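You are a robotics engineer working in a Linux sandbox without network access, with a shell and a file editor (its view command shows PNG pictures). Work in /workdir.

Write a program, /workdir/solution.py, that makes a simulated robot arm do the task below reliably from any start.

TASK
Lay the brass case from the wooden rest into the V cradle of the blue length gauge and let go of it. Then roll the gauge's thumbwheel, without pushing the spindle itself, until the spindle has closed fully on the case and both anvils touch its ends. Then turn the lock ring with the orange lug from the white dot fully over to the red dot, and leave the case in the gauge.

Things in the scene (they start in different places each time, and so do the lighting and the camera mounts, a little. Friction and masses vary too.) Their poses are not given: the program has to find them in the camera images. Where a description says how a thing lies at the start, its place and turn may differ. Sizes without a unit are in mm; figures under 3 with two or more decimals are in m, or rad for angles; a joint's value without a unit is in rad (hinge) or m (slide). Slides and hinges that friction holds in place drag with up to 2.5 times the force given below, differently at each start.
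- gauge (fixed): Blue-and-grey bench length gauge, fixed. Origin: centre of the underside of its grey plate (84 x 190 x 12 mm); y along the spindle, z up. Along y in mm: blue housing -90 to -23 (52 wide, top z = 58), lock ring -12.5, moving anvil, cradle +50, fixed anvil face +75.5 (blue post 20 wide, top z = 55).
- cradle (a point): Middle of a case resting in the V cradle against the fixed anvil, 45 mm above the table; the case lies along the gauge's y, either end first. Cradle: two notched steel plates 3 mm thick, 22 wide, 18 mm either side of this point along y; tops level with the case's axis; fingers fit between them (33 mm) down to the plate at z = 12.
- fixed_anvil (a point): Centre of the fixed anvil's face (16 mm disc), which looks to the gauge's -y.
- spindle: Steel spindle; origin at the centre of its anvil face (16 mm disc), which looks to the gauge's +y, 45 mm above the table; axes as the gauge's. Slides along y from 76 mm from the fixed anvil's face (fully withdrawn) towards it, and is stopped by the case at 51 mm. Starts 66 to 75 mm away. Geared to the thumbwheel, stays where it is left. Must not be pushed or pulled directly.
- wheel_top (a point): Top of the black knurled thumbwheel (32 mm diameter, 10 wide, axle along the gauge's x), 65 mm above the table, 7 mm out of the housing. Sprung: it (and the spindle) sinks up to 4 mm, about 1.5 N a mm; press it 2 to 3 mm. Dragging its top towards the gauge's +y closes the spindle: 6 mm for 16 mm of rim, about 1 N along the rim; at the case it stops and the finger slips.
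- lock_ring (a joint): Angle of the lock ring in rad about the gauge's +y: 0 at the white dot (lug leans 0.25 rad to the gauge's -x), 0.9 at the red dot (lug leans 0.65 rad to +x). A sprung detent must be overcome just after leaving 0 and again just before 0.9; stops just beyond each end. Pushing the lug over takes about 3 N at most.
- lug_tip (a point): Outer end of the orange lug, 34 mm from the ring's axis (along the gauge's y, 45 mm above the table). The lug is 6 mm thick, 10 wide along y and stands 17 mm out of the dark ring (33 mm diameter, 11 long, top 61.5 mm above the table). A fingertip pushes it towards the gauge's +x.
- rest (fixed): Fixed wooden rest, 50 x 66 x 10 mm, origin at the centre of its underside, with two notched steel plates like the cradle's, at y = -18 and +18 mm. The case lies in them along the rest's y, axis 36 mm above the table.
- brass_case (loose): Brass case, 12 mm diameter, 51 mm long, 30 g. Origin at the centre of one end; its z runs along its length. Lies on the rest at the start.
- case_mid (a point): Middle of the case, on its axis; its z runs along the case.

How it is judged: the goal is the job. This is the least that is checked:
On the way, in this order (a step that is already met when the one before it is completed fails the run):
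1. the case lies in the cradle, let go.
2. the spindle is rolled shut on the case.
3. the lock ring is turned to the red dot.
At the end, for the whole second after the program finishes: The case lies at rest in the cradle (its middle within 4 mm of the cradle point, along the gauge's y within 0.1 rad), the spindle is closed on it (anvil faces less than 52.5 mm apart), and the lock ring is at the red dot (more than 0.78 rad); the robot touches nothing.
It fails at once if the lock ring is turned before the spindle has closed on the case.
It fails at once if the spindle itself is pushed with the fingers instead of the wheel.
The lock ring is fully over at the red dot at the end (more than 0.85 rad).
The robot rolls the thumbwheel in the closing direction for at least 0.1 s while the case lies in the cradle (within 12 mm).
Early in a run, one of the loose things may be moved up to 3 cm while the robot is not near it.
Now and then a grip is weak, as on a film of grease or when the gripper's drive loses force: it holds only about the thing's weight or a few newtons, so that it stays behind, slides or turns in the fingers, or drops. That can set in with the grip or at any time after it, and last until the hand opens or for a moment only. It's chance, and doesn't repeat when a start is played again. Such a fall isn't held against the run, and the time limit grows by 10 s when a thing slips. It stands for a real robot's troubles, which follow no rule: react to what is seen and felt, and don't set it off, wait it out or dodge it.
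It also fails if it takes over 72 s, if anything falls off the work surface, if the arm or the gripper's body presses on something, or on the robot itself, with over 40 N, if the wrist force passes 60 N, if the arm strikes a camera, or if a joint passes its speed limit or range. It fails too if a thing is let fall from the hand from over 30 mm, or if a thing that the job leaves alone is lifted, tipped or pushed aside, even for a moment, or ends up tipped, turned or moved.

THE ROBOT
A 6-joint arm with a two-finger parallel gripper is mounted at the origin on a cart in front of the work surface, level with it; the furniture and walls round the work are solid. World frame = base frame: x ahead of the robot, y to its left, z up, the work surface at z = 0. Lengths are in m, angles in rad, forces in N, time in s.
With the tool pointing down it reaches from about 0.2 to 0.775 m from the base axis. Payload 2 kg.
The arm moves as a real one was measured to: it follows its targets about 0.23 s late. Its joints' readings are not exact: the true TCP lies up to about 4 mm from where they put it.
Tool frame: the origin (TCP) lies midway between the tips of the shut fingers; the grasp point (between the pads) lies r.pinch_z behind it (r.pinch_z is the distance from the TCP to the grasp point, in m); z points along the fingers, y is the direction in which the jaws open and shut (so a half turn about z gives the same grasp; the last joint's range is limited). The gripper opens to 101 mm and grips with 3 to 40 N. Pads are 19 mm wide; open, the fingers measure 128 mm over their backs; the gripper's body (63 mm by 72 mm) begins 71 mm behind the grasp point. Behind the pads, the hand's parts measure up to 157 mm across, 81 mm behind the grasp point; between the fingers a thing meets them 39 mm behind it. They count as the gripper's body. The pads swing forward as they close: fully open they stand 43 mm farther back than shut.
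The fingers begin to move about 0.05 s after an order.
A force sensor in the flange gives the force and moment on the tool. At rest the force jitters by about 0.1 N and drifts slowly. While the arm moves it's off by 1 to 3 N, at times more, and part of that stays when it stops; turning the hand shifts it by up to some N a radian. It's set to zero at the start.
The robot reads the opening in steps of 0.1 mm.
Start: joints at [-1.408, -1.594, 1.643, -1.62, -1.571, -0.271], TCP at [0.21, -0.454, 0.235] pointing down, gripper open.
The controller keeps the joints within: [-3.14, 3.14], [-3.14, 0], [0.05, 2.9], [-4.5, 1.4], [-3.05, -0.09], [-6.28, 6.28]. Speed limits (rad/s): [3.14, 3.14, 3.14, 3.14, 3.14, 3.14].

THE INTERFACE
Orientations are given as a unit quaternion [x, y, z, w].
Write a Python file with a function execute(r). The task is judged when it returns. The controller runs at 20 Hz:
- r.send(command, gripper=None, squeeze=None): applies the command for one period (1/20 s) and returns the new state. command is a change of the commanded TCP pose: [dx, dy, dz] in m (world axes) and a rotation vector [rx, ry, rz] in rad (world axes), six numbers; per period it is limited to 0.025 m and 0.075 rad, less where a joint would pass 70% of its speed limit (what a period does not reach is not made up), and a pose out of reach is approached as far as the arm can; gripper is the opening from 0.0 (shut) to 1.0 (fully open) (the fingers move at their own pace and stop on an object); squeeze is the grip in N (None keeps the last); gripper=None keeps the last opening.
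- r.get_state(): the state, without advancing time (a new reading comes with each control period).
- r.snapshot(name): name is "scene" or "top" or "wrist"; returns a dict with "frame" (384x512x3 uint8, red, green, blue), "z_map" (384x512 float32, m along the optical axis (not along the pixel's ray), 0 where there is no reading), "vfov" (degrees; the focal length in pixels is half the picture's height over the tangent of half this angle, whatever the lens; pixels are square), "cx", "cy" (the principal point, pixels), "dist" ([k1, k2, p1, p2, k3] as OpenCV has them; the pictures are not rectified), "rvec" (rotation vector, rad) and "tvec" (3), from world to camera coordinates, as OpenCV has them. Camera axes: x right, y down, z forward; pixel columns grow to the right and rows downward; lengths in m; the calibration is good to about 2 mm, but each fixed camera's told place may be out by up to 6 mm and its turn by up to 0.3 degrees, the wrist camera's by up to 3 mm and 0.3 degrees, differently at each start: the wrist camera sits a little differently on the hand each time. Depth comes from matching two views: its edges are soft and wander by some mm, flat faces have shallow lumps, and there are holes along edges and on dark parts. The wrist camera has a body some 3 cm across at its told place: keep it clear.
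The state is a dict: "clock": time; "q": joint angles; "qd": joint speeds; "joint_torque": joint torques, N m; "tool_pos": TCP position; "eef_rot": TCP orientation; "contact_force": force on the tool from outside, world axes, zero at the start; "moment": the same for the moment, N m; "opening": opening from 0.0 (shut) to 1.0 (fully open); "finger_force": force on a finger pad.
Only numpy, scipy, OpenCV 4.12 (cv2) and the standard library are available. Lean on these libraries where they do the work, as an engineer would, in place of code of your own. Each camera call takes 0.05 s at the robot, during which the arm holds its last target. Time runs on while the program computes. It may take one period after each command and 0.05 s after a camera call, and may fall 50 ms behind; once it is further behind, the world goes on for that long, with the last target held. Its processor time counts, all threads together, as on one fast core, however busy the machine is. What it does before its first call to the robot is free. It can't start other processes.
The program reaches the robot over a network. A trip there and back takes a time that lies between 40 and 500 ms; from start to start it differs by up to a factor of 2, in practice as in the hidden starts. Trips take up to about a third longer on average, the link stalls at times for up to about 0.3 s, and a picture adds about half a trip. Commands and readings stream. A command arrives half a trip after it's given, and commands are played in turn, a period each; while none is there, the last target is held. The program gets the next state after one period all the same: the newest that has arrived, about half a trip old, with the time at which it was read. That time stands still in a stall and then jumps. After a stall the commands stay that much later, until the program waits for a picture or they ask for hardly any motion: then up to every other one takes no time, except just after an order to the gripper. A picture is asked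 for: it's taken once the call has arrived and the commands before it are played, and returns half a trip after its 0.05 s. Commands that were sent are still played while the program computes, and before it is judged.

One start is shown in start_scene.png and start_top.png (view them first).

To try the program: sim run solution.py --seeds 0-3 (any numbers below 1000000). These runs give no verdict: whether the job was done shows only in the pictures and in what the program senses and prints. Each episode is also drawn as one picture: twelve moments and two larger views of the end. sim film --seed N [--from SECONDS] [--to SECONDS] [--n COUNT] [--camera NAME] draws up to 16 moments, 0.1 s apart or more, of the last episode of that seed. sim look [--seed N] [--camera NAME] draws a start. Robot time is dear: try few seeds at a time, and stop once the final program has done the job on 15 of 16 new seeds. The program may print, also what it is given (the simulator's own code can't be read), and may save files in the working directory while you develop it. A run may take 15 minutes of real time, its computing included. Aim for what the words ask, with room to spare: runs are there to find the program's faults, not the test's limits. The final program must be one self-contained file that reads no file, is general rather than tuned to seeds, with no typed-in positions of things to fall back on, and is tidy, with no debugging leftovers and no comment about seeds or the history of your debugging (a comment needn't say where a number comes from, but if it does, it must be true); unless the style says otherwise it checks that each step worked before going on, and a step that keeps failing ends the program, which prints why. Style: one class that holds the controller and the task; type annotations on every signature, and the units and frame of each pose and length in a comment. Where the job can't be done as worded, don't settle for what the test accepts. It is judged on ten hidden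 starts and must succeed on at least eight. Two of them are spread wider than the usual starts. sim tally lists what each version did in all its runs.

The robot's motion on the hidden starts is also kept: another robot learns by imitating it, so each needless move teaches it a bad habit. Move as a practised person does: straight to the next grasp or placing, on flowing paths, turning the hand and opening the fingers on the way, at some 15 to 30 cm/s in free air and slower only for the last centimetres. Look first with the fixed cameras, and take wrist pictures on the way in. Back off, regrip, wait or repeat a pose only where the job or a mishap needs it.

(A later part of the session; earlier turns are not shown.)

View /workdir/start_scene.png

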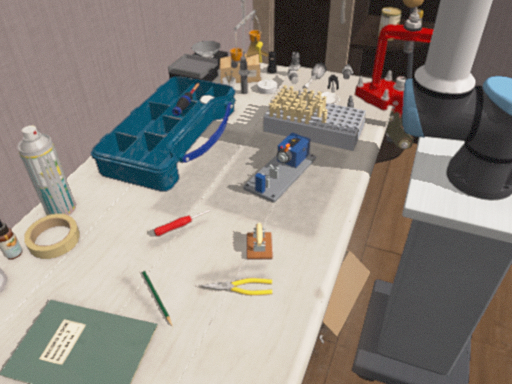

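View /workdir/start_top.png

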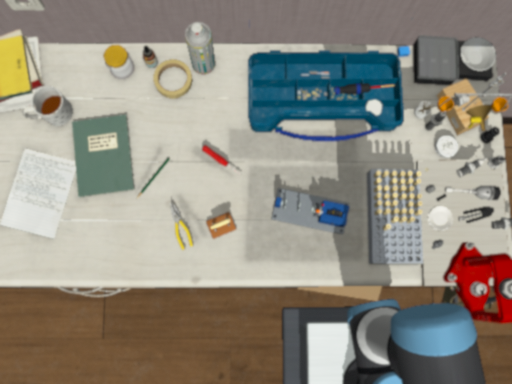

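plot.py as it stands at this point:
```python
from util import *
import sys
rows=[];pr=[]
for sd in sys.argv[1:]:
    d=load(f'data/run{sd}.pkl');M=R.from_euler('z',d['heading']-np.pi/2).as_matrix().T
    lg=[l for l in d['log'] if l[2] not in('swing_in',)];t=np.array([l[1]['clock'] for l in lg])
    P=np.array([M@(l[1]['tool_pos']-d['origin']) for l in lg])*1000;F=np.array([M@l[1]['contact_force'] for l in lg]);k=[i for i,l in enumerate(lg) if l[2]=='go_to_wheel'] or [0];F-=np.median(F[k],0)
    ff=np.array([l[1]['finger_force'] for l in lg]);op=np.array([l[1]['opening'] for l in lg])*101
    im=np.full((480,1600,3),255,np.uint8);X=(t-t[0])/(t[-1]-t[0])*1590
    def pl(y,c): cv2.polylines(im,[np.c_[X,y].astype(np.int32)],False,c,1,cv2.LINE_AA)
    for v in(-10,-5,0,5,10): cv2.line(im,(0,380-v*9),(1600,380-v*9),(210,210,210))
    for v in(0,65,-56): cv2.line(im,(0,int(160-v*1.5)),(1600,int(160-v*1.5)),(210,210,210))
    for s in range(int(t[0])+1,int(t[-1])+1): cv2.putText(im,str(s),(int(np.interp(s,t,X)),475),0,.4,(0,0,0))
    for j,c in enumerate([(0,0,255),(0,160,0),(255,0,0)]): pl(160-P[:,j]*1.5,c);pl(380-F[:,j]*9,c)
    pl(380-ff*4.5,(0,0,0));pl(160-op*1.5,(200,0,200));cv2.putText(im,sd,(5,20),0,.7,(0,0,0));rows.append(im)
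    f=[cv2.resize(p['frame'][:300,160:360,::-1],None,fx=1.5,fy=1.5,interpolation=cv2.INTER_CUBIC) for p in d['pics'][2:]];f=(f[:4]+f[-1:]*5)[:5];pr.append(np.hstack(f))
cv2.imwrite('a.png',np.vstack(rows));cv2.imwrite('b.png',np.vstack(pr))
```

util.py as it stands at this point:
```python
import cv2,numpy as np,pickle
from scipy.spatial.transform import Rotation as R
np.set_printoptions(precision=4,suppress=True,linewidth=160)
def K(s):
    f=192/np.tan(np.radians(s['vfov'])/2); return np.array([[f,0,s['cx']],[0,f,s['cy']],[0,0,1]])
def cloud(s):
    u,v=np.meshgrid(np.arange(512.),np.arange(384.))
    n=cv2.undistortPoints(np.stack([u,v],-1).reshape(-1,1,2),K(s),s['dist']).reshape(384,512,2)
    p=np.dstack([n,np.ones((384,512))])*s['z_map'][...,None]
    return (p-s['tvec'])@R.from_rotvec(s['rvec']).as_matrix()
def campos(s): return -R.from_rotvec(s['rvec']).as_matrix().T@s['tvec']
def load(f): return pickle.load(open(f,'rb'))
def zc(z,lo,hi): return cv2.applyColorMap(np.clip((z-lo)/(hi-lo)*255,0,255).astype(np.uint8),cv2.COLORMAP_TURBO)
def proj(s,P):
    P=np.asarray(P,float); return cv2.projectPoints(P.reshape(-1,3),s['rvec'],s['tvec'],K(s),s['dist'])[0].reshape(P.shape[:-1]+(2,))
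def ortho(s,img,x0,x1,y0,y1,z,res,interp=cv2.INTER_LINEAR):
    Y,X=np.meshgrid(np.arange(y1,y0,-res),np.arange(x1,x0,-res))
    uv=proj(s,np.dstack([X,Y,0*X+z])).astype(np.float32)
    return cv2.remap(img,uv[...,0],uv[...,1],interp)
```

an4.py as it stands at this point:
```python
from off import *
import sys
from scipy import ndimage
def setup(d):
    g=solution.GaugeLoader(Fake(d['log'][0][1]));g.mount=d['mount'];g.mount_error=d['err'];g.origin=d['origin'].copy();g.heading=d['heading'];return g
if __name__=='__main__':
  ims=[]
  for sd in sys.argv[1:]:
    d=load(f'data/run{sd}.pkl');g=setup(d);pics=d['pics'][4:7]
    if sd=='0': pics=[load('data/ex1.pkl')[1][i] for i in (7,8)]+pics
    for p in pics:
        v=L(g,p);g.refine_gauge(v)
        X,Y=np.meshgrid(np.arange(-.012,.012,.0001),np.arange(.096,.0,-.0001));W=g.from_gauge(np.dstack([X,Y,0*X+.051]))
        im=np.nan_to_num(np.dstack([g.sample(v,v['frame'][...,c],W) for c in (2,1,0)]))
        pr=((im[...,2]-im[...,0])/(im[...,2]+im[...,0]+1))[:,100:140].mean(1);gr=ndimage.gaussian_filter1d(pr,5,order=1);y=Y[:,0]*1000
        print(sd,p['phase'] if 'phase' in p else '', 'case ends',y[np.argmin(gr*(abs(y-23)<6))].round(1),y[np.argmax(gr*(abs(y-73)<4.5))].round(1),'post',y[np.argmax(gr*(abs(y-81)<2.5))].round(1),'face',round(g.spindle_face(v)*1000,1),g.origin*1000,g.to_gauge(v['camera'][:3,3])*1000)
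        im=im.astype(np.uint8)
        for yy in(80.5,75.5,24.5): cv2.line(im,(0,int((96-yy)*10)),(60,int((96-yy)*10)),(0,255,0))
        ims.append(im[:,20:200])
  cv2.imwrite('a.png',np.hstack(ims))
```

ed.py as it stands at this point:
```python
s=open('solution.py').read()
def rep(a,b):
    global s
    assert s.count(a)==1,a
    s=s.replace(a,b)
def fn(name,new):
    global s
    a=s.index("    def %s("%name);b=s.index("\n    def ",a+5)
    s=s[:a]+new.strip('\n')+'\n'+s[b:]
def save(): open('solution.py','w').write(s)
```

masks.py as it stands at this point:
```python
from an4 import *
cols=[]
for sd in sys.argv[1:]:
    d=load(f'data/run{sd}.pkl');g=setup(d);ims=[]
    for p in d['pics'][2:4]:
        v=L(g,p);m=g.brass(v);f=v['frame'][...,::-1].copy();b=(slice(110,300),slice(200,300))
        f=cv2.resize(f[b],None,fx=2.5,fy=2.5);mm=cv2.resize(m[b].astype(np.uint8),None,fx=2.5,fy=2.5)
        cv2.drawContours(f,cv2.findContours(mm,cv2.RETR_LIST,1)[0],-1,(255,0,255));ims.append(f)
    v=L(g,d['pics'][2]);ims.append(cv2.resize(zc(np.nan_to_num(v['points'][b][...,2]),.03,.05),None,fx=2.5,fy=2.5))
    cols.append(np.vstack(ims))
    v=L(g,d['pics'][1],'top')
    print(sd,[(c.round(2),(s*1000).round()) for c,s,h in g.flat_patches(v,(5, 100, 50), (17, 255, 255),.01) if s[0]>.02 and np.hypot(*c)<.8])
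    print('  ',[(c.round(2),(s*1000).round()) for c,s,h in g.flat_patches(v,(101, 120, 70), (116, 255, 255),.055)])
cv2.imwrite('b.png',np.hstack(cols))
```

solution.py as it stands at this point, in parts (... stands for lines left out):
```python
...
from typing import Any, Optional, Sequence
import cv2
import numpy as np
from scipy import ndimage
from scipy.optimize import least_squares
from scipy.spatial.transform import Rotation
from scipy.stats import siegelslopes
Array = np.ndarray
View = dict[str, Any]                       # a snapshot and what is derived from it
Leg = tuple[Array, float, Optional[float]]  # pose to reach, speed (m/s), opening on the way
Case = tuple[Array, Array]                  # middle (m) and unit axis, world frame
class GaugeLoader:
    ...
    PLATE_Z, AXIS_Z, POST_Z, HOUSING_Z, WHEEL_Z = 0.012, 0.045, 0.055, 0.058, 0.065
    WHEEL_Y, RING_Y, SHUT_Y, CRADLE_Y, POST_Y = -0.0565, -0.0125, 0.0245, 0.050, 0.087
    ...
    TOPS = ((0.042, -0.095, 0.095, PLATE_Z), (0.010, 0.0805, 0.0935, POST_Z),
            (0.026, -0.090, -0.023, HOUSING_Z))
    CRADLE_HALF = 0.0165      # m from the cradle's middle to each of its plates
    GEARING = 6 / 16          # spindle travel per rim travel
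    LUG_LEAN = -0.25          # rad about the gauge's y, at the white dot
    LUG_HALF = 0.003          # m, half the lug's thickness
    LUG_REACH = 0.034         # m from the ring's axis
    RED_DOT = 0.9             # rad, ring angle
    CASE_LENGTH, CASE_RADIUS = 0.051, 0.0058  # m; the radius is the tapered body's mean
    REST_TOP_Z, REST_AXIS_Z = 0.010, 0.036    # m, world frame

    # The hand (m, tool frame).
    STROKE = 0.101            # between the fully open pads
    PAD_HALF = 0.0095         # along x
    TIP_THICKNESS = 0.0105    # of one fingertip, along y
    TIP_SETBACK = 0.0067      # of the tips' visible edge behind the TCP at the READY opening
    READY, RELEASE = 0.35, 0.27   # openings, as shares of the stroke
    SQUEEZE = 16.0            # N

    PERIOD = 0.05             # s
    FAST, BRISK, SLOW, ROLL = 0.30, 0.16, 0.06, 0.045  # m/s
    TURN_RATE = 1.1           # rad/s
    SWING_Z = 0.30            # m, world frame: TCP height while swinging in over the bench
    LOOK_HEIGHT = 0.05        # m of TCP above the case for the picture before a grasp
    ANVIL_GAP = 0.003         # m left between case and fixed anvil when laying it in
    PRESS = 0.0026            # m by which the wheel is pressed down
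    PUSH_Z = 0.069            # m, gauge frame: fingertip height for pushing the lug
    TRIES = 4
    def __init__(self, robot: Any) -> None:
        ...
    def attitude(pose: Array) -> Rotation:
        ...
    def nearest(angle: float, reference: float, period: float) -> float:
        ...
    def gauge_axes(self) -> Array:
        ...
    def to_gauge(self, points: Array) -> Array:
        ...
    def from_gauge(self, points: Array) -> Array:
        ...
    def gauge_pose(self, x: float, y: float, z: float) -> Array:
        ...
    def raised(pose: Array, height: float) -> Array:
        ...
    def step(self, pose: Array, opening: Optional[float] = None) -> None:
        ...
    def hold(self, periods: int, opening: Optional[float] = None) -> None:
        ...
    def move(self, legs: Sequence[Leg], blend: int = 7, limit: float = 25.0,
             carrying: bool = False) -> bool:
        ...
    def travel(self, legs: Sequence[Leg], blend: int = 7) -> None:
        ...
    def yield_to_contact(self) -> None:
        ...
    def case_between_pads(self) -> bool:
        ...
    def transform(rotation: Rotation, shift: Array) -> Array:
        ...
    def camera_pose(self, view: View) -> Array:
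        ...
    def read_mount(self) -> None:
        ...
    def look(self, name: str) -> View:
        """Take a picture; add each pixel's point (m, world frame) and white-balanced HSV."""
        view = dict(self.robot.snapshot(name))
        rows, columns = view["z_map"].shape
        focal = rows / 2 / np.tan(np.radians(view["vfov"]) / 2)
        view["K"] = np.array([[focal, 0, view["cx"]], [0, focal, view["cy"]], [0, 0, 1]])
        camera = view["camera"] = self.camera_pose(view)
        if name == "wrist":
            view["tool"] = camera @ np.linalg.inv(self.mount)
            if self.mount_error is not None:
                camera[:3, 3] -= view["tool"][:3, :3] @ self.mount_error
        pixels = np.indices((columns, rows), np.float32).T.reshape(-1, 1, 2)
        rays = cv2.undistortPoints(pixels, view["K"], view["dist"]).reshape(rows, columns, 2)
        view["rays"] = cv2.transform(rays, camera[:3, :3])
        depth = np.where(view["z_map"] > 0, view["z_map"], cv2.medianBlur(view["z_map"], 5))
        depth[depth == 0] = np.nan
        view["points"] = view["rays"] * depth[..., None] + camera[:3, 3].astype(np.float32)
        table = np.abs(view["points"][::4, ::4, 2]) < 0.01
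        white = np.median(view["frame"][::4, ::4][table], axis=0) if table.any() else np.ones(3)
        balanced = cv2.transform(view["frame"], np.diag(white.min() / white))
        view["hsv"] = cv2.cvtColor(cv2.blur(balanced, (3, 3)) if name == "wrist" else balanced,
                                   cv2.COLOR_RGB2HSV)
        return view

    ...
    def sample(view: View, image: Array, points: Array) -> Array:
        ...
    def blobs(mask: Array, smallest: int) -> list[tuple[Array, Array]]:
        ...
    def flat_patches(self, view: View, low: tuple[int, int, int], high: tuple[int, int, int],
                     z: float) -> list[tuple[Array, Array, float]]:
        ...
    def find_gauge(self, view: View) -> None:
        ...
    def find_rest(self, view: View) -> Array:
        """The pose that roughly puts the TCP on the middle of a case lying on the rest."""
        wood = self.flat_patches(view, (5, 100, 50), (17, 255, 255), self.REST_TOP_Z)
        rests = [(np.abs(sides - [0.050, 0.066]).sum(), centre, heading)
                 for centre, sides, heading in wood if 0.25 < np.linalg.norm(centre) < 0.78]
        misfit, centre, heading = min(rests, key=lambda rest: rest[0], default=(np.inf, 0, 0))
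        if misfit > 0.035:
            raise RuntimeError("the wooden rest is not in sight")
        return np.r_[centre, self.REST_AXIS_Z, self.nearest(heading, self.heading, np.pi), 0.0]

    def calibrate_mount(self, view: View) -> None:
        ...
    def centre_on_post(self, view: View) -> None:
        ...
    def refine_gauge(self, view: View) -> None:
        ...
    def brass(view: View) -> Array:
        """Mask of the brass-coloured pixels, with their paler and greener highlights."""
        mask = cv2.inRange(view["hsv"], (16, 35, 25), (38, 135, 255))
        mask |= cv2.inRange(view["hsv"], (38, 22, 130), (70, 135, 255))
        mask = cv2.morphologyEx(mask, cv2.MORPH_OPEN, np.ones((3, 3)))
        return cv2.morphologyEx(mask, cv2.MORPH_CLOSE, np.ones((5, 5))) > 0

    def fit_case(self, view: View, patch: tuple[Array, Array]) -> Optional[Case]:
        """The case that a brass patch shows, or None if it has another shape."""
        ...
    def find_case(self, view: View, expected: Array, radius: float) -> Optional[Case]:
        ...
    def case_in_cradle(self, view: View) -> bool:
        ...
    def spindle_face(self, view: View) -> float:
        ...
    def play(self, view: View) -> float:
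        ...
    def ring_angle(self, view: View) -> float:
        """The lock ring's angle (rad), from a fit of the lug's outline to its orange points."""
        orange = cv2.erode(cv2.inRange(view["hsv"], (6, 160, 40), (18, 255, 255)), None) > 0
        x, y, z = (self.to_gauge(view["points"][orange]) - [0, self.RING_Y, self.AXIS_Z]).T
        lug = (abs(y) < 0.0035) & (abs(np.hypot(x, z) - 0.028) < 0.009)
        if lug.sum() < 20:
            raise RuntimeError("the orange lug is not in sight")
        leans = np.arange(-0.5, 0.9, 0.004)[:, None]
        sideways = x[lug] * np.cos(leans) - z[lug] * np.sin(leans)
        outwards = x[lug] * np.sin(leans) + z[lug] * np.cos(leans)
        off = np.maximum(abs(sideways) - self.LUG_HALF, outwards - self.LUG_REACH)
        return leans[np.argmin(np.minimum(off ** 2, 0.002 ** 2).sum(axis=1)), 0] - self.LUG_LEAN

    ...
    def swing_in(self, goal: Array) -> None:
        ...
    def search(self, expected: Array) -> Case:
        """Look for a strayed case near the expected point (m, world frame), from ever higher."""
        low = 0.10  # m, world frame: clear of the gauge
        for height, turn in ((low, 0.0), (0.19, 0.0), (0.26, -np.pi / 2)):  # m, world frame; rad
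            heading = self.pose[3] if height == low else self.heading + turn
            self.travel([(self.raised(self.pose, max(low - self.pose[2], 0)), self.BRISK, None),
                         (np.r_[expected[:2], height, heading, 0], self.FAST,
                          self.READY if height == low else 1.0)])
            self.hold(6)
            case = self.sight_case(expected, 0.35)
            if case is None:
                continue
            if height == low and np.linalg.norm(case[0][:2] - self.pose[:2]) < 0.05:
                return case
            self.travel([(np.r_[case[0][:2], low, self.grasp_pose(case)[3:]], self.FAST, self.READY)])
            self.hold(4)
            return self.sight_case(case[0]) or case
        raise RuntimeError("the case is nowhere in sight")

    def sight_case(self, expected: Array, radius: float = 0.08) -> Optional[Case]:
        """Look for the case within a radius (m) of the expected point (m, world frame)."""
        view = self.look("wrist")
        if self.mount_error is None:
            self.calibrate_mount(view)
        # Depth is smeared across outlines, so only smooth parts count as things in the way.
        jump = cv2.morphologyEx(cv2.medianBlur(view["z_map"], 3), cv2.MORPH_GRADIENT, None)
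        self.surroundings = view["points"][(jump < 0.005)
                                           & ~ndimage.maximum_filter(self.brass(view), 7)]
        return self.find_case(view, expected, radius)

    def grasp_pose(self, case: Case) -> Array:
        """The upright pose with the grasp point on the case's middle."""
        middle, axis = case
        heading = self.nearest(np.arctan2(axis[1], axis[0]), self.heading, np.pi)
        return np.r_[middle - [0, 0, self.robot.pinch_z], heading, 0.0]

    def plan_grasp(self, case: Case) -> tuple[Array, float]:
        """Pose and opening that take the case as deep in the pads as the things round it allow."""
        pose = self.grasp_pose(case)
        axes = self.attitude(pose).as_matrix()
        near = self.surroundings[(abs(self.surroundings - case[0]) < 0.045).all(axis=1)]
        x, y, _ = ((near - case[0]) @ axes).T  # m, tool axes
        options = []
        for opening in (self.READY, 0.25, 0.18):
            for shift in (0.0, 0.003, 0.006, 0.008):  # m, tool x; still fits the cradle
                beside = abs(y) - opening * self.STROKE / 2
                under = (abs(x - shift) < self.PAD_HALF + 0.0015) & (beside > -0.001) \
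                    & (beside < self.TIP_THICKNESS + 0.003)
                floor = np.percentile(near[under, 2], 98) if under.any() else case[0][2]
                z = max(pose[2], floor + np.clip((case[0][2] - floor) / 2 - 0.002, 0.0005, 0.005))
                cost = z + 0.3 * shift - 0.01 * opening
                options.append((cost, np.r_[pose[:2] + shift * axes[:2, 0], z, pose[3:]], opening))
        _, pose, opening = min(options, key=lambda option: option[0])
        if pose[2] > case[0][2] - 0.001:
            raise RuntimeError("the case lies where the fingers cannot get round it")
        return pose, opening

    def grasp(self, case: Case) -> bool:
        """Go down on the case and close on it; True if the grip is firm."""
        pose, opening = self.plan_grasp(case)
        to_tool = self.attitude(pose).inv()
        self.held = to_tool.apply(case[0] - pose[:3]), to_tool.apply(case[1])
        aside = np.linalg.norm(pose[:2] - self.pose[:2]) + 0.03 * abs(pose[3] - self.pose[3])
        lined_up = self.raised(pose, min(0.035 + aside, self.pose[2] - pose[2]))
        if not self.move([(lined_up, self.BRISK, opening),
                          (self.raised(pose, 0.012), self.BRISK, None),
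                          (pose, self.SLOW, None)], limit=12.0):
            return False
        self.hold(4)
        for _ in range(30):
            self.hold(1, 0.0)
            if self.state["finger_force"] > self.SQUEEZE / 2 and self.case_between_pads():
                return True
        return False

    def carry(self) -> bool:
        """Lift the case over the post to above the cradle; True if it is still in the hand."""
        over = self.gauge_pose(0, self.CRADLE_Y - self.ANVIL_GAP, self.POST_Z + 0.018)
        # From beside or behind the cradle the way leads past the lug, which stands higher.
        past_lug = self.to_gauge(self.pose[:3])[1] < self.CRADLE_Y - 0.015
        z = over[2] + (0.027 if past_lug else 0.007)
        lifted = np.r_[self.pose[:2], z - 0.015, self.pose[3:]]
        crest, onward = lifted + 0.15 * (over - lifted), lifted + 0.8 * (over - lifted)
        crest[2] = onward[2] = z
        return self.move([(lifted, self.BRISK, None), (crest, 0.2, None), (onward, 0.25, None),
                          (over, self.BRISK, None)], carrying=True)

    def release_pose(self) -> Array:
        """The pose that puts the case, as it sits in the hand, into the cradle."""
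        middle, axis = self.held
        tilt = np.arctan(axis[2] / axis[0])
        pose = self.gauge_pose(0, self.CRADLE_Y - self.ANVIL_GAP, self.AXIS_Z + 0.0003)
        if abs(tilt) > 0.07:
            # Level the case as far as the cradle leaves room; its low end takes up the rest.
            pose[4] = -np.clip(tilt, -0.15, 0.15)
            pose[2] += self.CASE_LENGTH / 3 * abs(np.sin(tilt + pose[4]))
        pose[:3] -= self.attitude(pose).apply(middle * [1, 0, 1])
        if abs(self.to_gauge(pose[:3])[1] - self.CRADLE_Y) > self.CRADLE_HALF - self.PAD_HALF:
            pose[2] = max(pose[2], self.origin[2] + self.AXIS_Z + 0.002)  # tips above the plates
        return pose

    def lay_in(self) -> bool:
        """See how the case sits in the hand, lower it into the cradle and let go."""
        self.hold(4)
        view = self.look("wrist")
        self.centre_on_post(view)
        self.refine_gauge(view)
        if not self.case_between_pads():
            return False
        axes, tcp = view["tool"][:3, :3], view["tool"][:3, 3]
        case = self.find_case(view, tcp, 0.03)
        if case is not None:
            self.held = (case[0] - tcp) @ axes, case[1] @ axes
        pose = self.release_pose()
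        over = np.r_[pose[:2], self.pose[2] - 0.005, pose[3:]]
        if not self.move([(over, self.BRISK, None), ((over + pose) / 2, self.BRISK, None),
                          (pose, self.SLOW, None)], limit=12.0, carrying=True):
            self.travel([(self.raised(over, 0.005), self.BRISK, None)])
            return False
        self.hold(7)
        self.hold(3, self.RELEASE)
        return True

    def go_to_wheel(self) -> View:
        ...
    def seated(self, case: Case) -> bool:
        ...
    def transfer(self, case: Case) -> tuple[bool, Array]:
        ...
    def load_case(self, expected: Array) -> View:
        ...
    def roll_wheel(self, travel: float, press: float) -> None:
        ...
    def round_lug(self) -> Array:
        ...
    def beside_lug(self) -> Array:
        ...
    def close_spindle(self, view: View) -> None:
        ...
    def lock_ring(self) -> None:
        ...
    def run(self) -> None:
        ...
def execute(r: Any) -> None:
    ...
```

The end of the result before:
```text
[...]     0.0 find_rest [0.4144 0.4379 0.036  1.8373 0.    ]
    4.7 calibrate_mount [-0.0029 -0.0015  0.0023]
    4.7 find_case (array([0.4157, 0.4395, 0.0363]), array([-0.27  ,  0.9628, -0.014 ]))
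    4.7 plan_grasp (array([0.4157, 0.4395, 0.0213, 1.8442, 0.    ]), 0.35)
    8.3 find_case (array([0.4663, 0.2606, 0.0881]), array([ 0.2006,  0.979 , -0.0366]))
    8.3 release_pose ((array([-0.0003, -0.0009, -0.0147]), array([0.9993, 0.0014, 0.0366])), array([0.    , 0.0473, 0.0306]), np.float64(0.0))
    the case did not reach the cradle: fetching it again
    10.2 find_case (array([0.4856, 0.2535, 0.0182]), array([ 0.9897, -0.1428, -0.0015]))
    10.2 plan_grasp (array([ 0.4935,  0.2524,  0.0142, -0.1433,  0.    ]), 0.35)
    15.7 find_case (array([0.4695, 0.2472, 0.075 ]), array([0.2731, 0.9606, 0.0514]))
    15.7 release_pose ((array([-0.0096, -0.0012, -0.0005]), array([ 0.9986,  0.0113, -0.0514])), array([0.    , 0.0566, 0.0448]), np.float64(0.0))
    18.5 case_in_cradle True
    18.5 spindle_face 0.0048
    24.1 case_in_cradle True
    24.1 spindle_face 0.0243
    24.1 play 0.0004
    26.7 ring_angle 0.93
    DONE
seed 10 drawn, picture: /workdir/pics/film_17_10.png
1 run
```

```bash
cd /workdir; python3 plot.py 4 10; python3 - <<'E'
from util import *
a=load('data/run5.pkl')['pics'][3:8]+load('data/run10.pkl')['pics'][4:5]
f=[p['frame'][...,::-1] for p in a]
cv2.imwrite('b.png',np.vstack([np.hstack(f[:3]),np.hstack(f[3:])]))
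E
```

View /workdir/b.png

View /workdir/a.png

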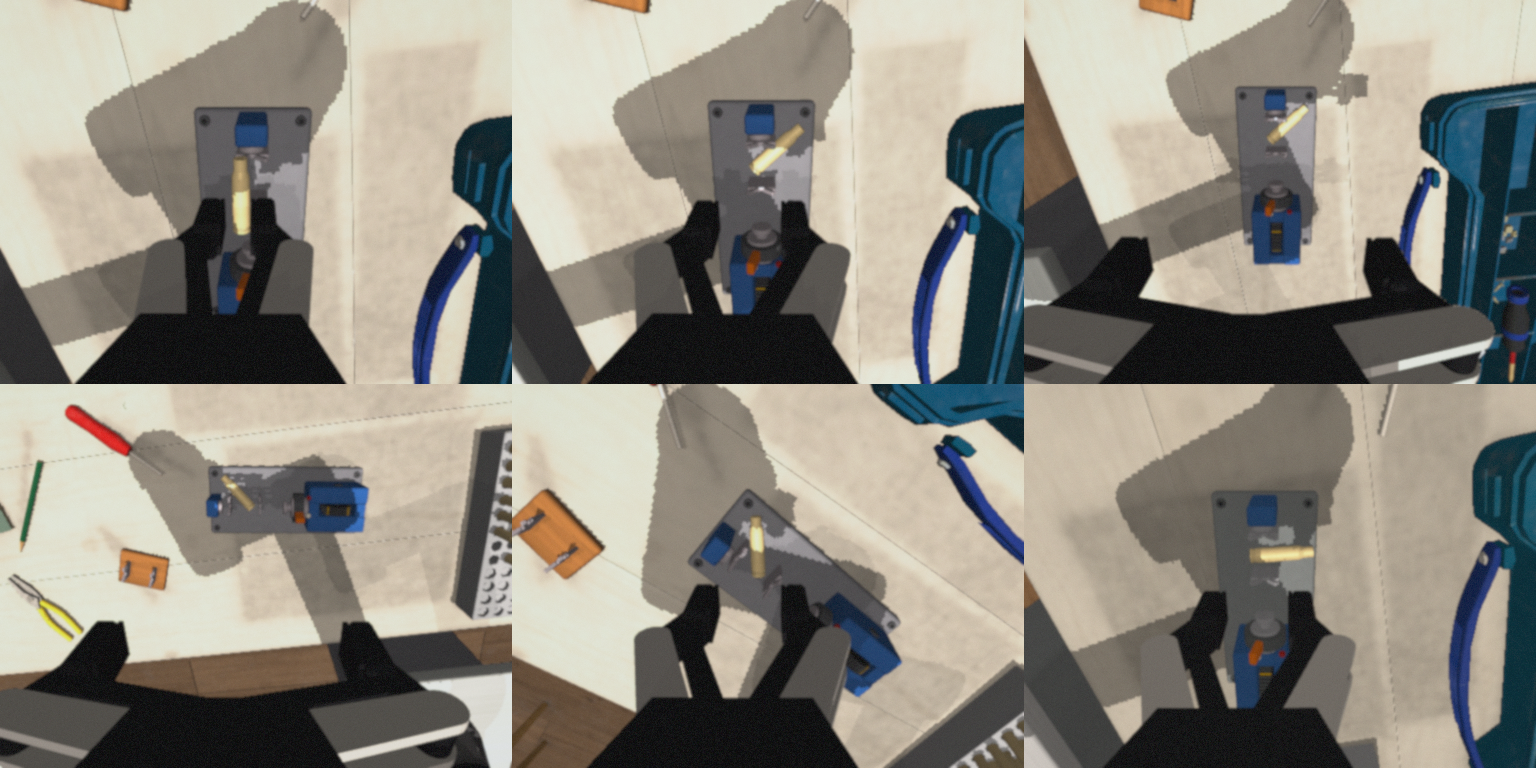

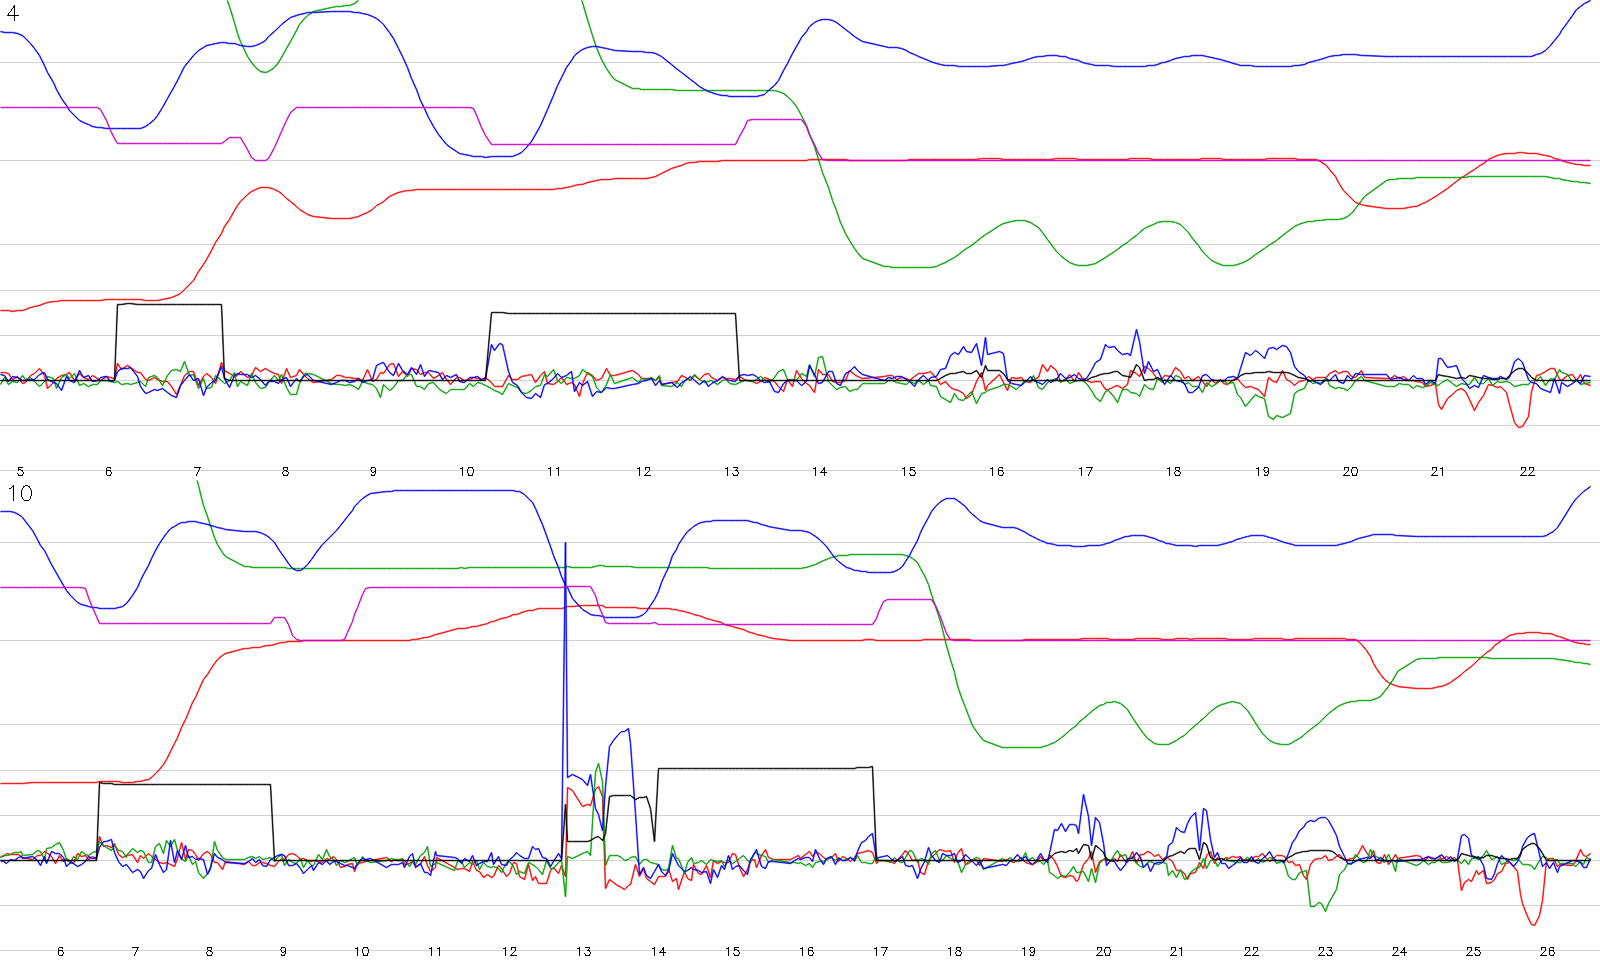

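```bash
cd /workdir; cp data/run5.pkl data/run905.pkl; cp data/run10.pkl data/run910.pkl; cp data/run4.pkl data/run904.pkl; python3 - <<'E'
from an4 import *
d=load('data/run5.pkl');g=setup(d);v=L(g,d['pics'][4])
print(v['frame'][156,244:272:2].T);print(v['hsv'][156,244:272:2].T);print(v['frame'][10,10],v['hsv'][10,10],v['hsv'][100,180],v['hsv'][200,380])
E
python3 - <<'E'
from ed import *
rep('''        table = np.abs(view["points"][::4, ::4, 2]) < 0.01
''','''        table = (abs(view["points"][::4, ::4, 2]) < 0.01) & (view["frame"][::4, ::4, 0] < 235)
''')
rep('''        mask |= cv2.inRange(view["hsv"], (38, 22, 130), (70, 135, 255))
''','''        mask |= cv2.inRange(view["hsv"], (38, 22, 130), (70, 135, 255))
        mask |= cv2.inRange(view["frame"], (225, 225, 120), (255, 255, 255))
        heights = view["points"][..., 2]
        table = np.median(heights[::4, ::4][abs(heights[::4, ::4]) < 0.008])  # m, world z
        mask[heights < table + 0.0025] = 0
''')
rep('''        # Depth is smeared across outlines, so only smooth parts count as things in the way.
        jump = cv2.morphologyEx(cv2.medianBlur(view["z_map"], 3), cv2.MORPH_GRADIENT, None)
        self.surroundings = view["points"][(jump < 0.005)
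                                           & ~ndimage.maximum_filter(self.brass(view), 7)]
        return self.find_case(view, expected, radius)
''','''        # Depth is smeared behind outlines, so only the foremost points count as things in the way.
        depth = np.where(view["z_map"] > 0, view["z_map"], np.float32(np.inf))
        solid = (view["z_map"] > 0) & (depth < cv2.erode(depth, np.ones((5, 5))) + 0.005)
        below_hand = view["points"][..., 2] < view["tool"][2, 3] - 0.008
        self.surroundings = view["points"][solid & below_hand]
        return self.find_case(view, expected, radius)
''')
fn('plan_grasp','''
    def plan_grasp(self, case: Case) -> tuple[Array, float]:
        """Pose and opening that take the case as deep and as centrally as things round it allow."""
        pose = self.grasp_pose(case)
        axes = self.attitude(pose).as_matrix()
        middle, axis = case[0], case[1] * np.sign(case[1] @ axes[:, 0])
        near = self.surroundings - middle  # m, world axes
        near = near[np.hypot(near[:, 0], near[:, 1]) < 0.065]
        near = near[np.linalg.norm(np.cross(near, axis), axis=1) > self.CASE_RADIUS + 0.003]
        x, y = (near @ axes[:, :2]).T  # m, tool axes
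        options = []
        for opening in (self.READY, 0.25, 0.18):
            for shift in (0.0, *np.arange(-0.020, 0.017, 0.004)):  # m along the case
                spot = shift * axis
                floors = np.full(len(near), -1.0)  # m above the case's middle: lowest free TCP
                for height, half, thickness in self.FINGER:
                    under = (abs(x - spot @ axes[:, 0]) < half + 0.003) \\
                        & (abs(y) < opening * self.STROKE / 2 + thickness + 0.002)
                    floors[under] = near[under, 2] - height
                room = spot[2] - np.partition(floors, -8)[-8]
                depth = min(self.robot.pinch_z, room - np.clip(room / 2 - 0.002, 0.0003, 0.005))
                if depth > 0.002:
                    options.append((depth - 0.2 * abs(shift) + 0.01 * opening,
                                    middle + spot - [0, 0, depth], opening))
        if not options:
            raise RuntimeError("the case lies where the fingers cannot get round it")
        _, tcp, opening = max(options, key=lambda option: option[0])
        return np.r_[tcp, pose[3:]], opening
''')
rep("for shift in (0.0, *np.arange(-0.020, 0.017, 0.004)):","for shift in np.arange(-0.020, 0.017, 0.004):")
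rep("    READY, RELEASE","    # A finger in tiers: from what height above its tip, half width along x, thickness along y.\n    FINGER = ((0.038, 0.017, 0.031), (0.025, 0.012, 0.020), (0.0, PAD_HALF, 0.013))\n    READY, RELEASE")
rep('''            if height == low and np.linalg.norm(case[0][:2] - self.pose[:2]) < 0.05:
                return case
            self.travel([(np.r_[case[0][:2], low, self.grasp_pose(case)[3:]], self.FAST, self.READY)])
''','''            over = np.r_[case[0][:2], low, self.grasp_pose(case)[3:]]
            if np.linalg.norm((over - self.pose)[:3]) < 0.04 and abs(over[3] - self.pose[3]) < 0.4:
                return case
            self.travel([(over, self.FAST, self.READY)])
''')
rep("self.POST_Z + 0.018)","self.POST_Z + 0.014)\n        over[2] += self.CASE_LENGTH / 2 * abs(self.held[1][2])")
rep("(0.027 if past_lug else 0.007)","(0.031 if past_lug else 0.007)")
rep("lifted = np.r_[self.pose[:2], z - 0.015, self.pose[3:]]","lifted = np.r_[self.pose[:2], z - 0.010, self.pose[3:]]")
rep('''case[1] @ axes
        pose = self.release_pose()''','''case[1] @ axes
            if self.held[0][2] > self.CASE_RADIUS:  # already beyond the fingertips
                return False
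        pose = self.release_pose()''')
rep("> self.CRADLE_HALF - self.PAD_HALF:","+ self.PAD_HALF > self.CRADLE_HALF - 0.001:")
rep("lined_up = self.raised(pose, min(0.035 + aside,","lined_up = self.raised(pose, min(0.045 + aside,")
rep("(5, 100, 50), (17, 255, 255)","(5, 100, 50), (19, 255, 255)")
rep("(6, 160, 40), (18, 255, 255)","(5, 150, 40), (26, 255, 255)")
save()
E
cat > an5.py <<'E'
from an4 import *
for sd in sys.argv[1:]:
    d=load(f'data/run{sd}.pkl');g=setup(d);g.find_gauge(L(g,d['pics'][1],'top'));r=g.find_rest(L(g,d['pics'][1],'top'));g=setup(d)
    for p in d['pics'][2:]:
        if p['phase'] in('swing_in','search'):
            g.robot.pic=p;t=time.time();c=g.sight_case(p['state']['tool_pos']*[1,1,0],.35)
            if c is None: print(sd,'none');continue
            try: q,o=g.plan_grasp(c);o=(g.attitude(q).inv().apply(c[0]-q[:3])*1000,o)
            except RuntimeError as e: o=e
            print(sd,p['phase'],c[0],c[1],o,round(time.time()-t,3))
E
python3 an5.py 0 1 2 3 6 7 8 9 904 905 910
```

```text
[[130 151 200 225 230 231 230 231 231 230 228 216 182 174]
 [125 130 174 210 225 232 234 234 233 232 224 202 170 169]
 [119 100 122 148 163 184 206 215 201 182 164 151 156 170]]
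[[128  20  22  27  34  44  76  92  70  44  36  29   0 118]
 [  8  49  68  59  46  28  16  17  15  31  43  37   3  27]
 [123 135 169 189 201 208 209 211 209 208 200 181 159 167]]
[225 228 213] [101  23 212] [ 20   6 129] [ 15   3 185]
0 swing_in [0.399  0.3676 0.0371] [-0.1142  0.9933 -0.0159] (array([ -0.,   0., -15.]), 0.35) 0.048
1 swing_in [0.4342 0.35   0.0371] [-0.0644 -0.9977  0.0186] (array([  0.,   0., -15.]), 0.35) 0.042
2 swing_in [0.4735 0.3784 0.0368] [ 0.3521  0.9358 -0.0185] (array([  0.,   0., -15.]), 0.35) 0.043
3 swing_in [0.4202 0.413  0.0368] [-0.2653 -0.9637  0.0288] (array([  0.,   0., -15.]), 0.35) 0.046
3 search [0.4203 0.4137 0.0368] [-0.2722 -0.9622  0.0111] (array([ -0.,   0., -15.]), 0.35) 0.042
6 swing_in [0.5015 0.3473 0.0364] [ 0.0022  0.9999 -0.0143] (array([  0.,   0., -15.]), 0.35) 0.049
7 swing_in [0.4051 0.4105 0.0365] [-0.2563  0.9663 -0.0253] (array([  0.,   0., -15.]), 0.35) 0.044
8 swing_in [0.5253 0.3903 0.0369] [ 0.1789  0.9833 -0.032 ] (array([  0.,   0., -15.]), 0.35) 0.04
9 swing_in [0.4666 0.4544 0.0367] [-0.3214  0.9466 -0.025 ] (array([  0.,   0., -15.]), 0.35) 0.042
904 swing_in [0.4332 0.3798 0.0367] [-0.2574 -0.9663  0.0032] (array([  0.,   0., -15.]), 0.35) 0.041
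904 search [0.4888 0.3017 0.0068] [0.4057 0.914  0.0021] (array([ 0.    ,  0.    , -3.7403]), 0.35) 0.041
905 swing_in [0.4123 0.4486 0.0369] [ 0.3626  0.9317 -0.0197] (array([  0.,   0., -15.]), 0.35) 0.041
905 search [0.5048 0.2978 0.019 ] [0.8206 0.5714 0.0001] the case lies where the fingers cannot get round it 0.037
905 search [0.5031 0.2967 0.0193] [ 0.8152  0.5792 -0.0063] the case lies where the fingers cannot get round it 0.032
905 search [0.5039 0.2987 0.0191] [0.8233 0.5675 0.0072] the case lies where the fingers cannot get round it 0.034
905 search [0.5029 0.2979 0.019 ] [ 0.8166  0.577  -0.0135] the case lies where the fingers cannot get round it 0.041
910 swing_in [0.4157 0.4395 0.0363] [-0.27    0.9628 -0.014 ] (array([  0.,   0., -15.]), 0.35) 0.045
910 search [0.4856 0.2535 0.0182] [ 0.9897 -0.1428 -0.0015] the case lies where the fingers cannot get round it 0.039
```

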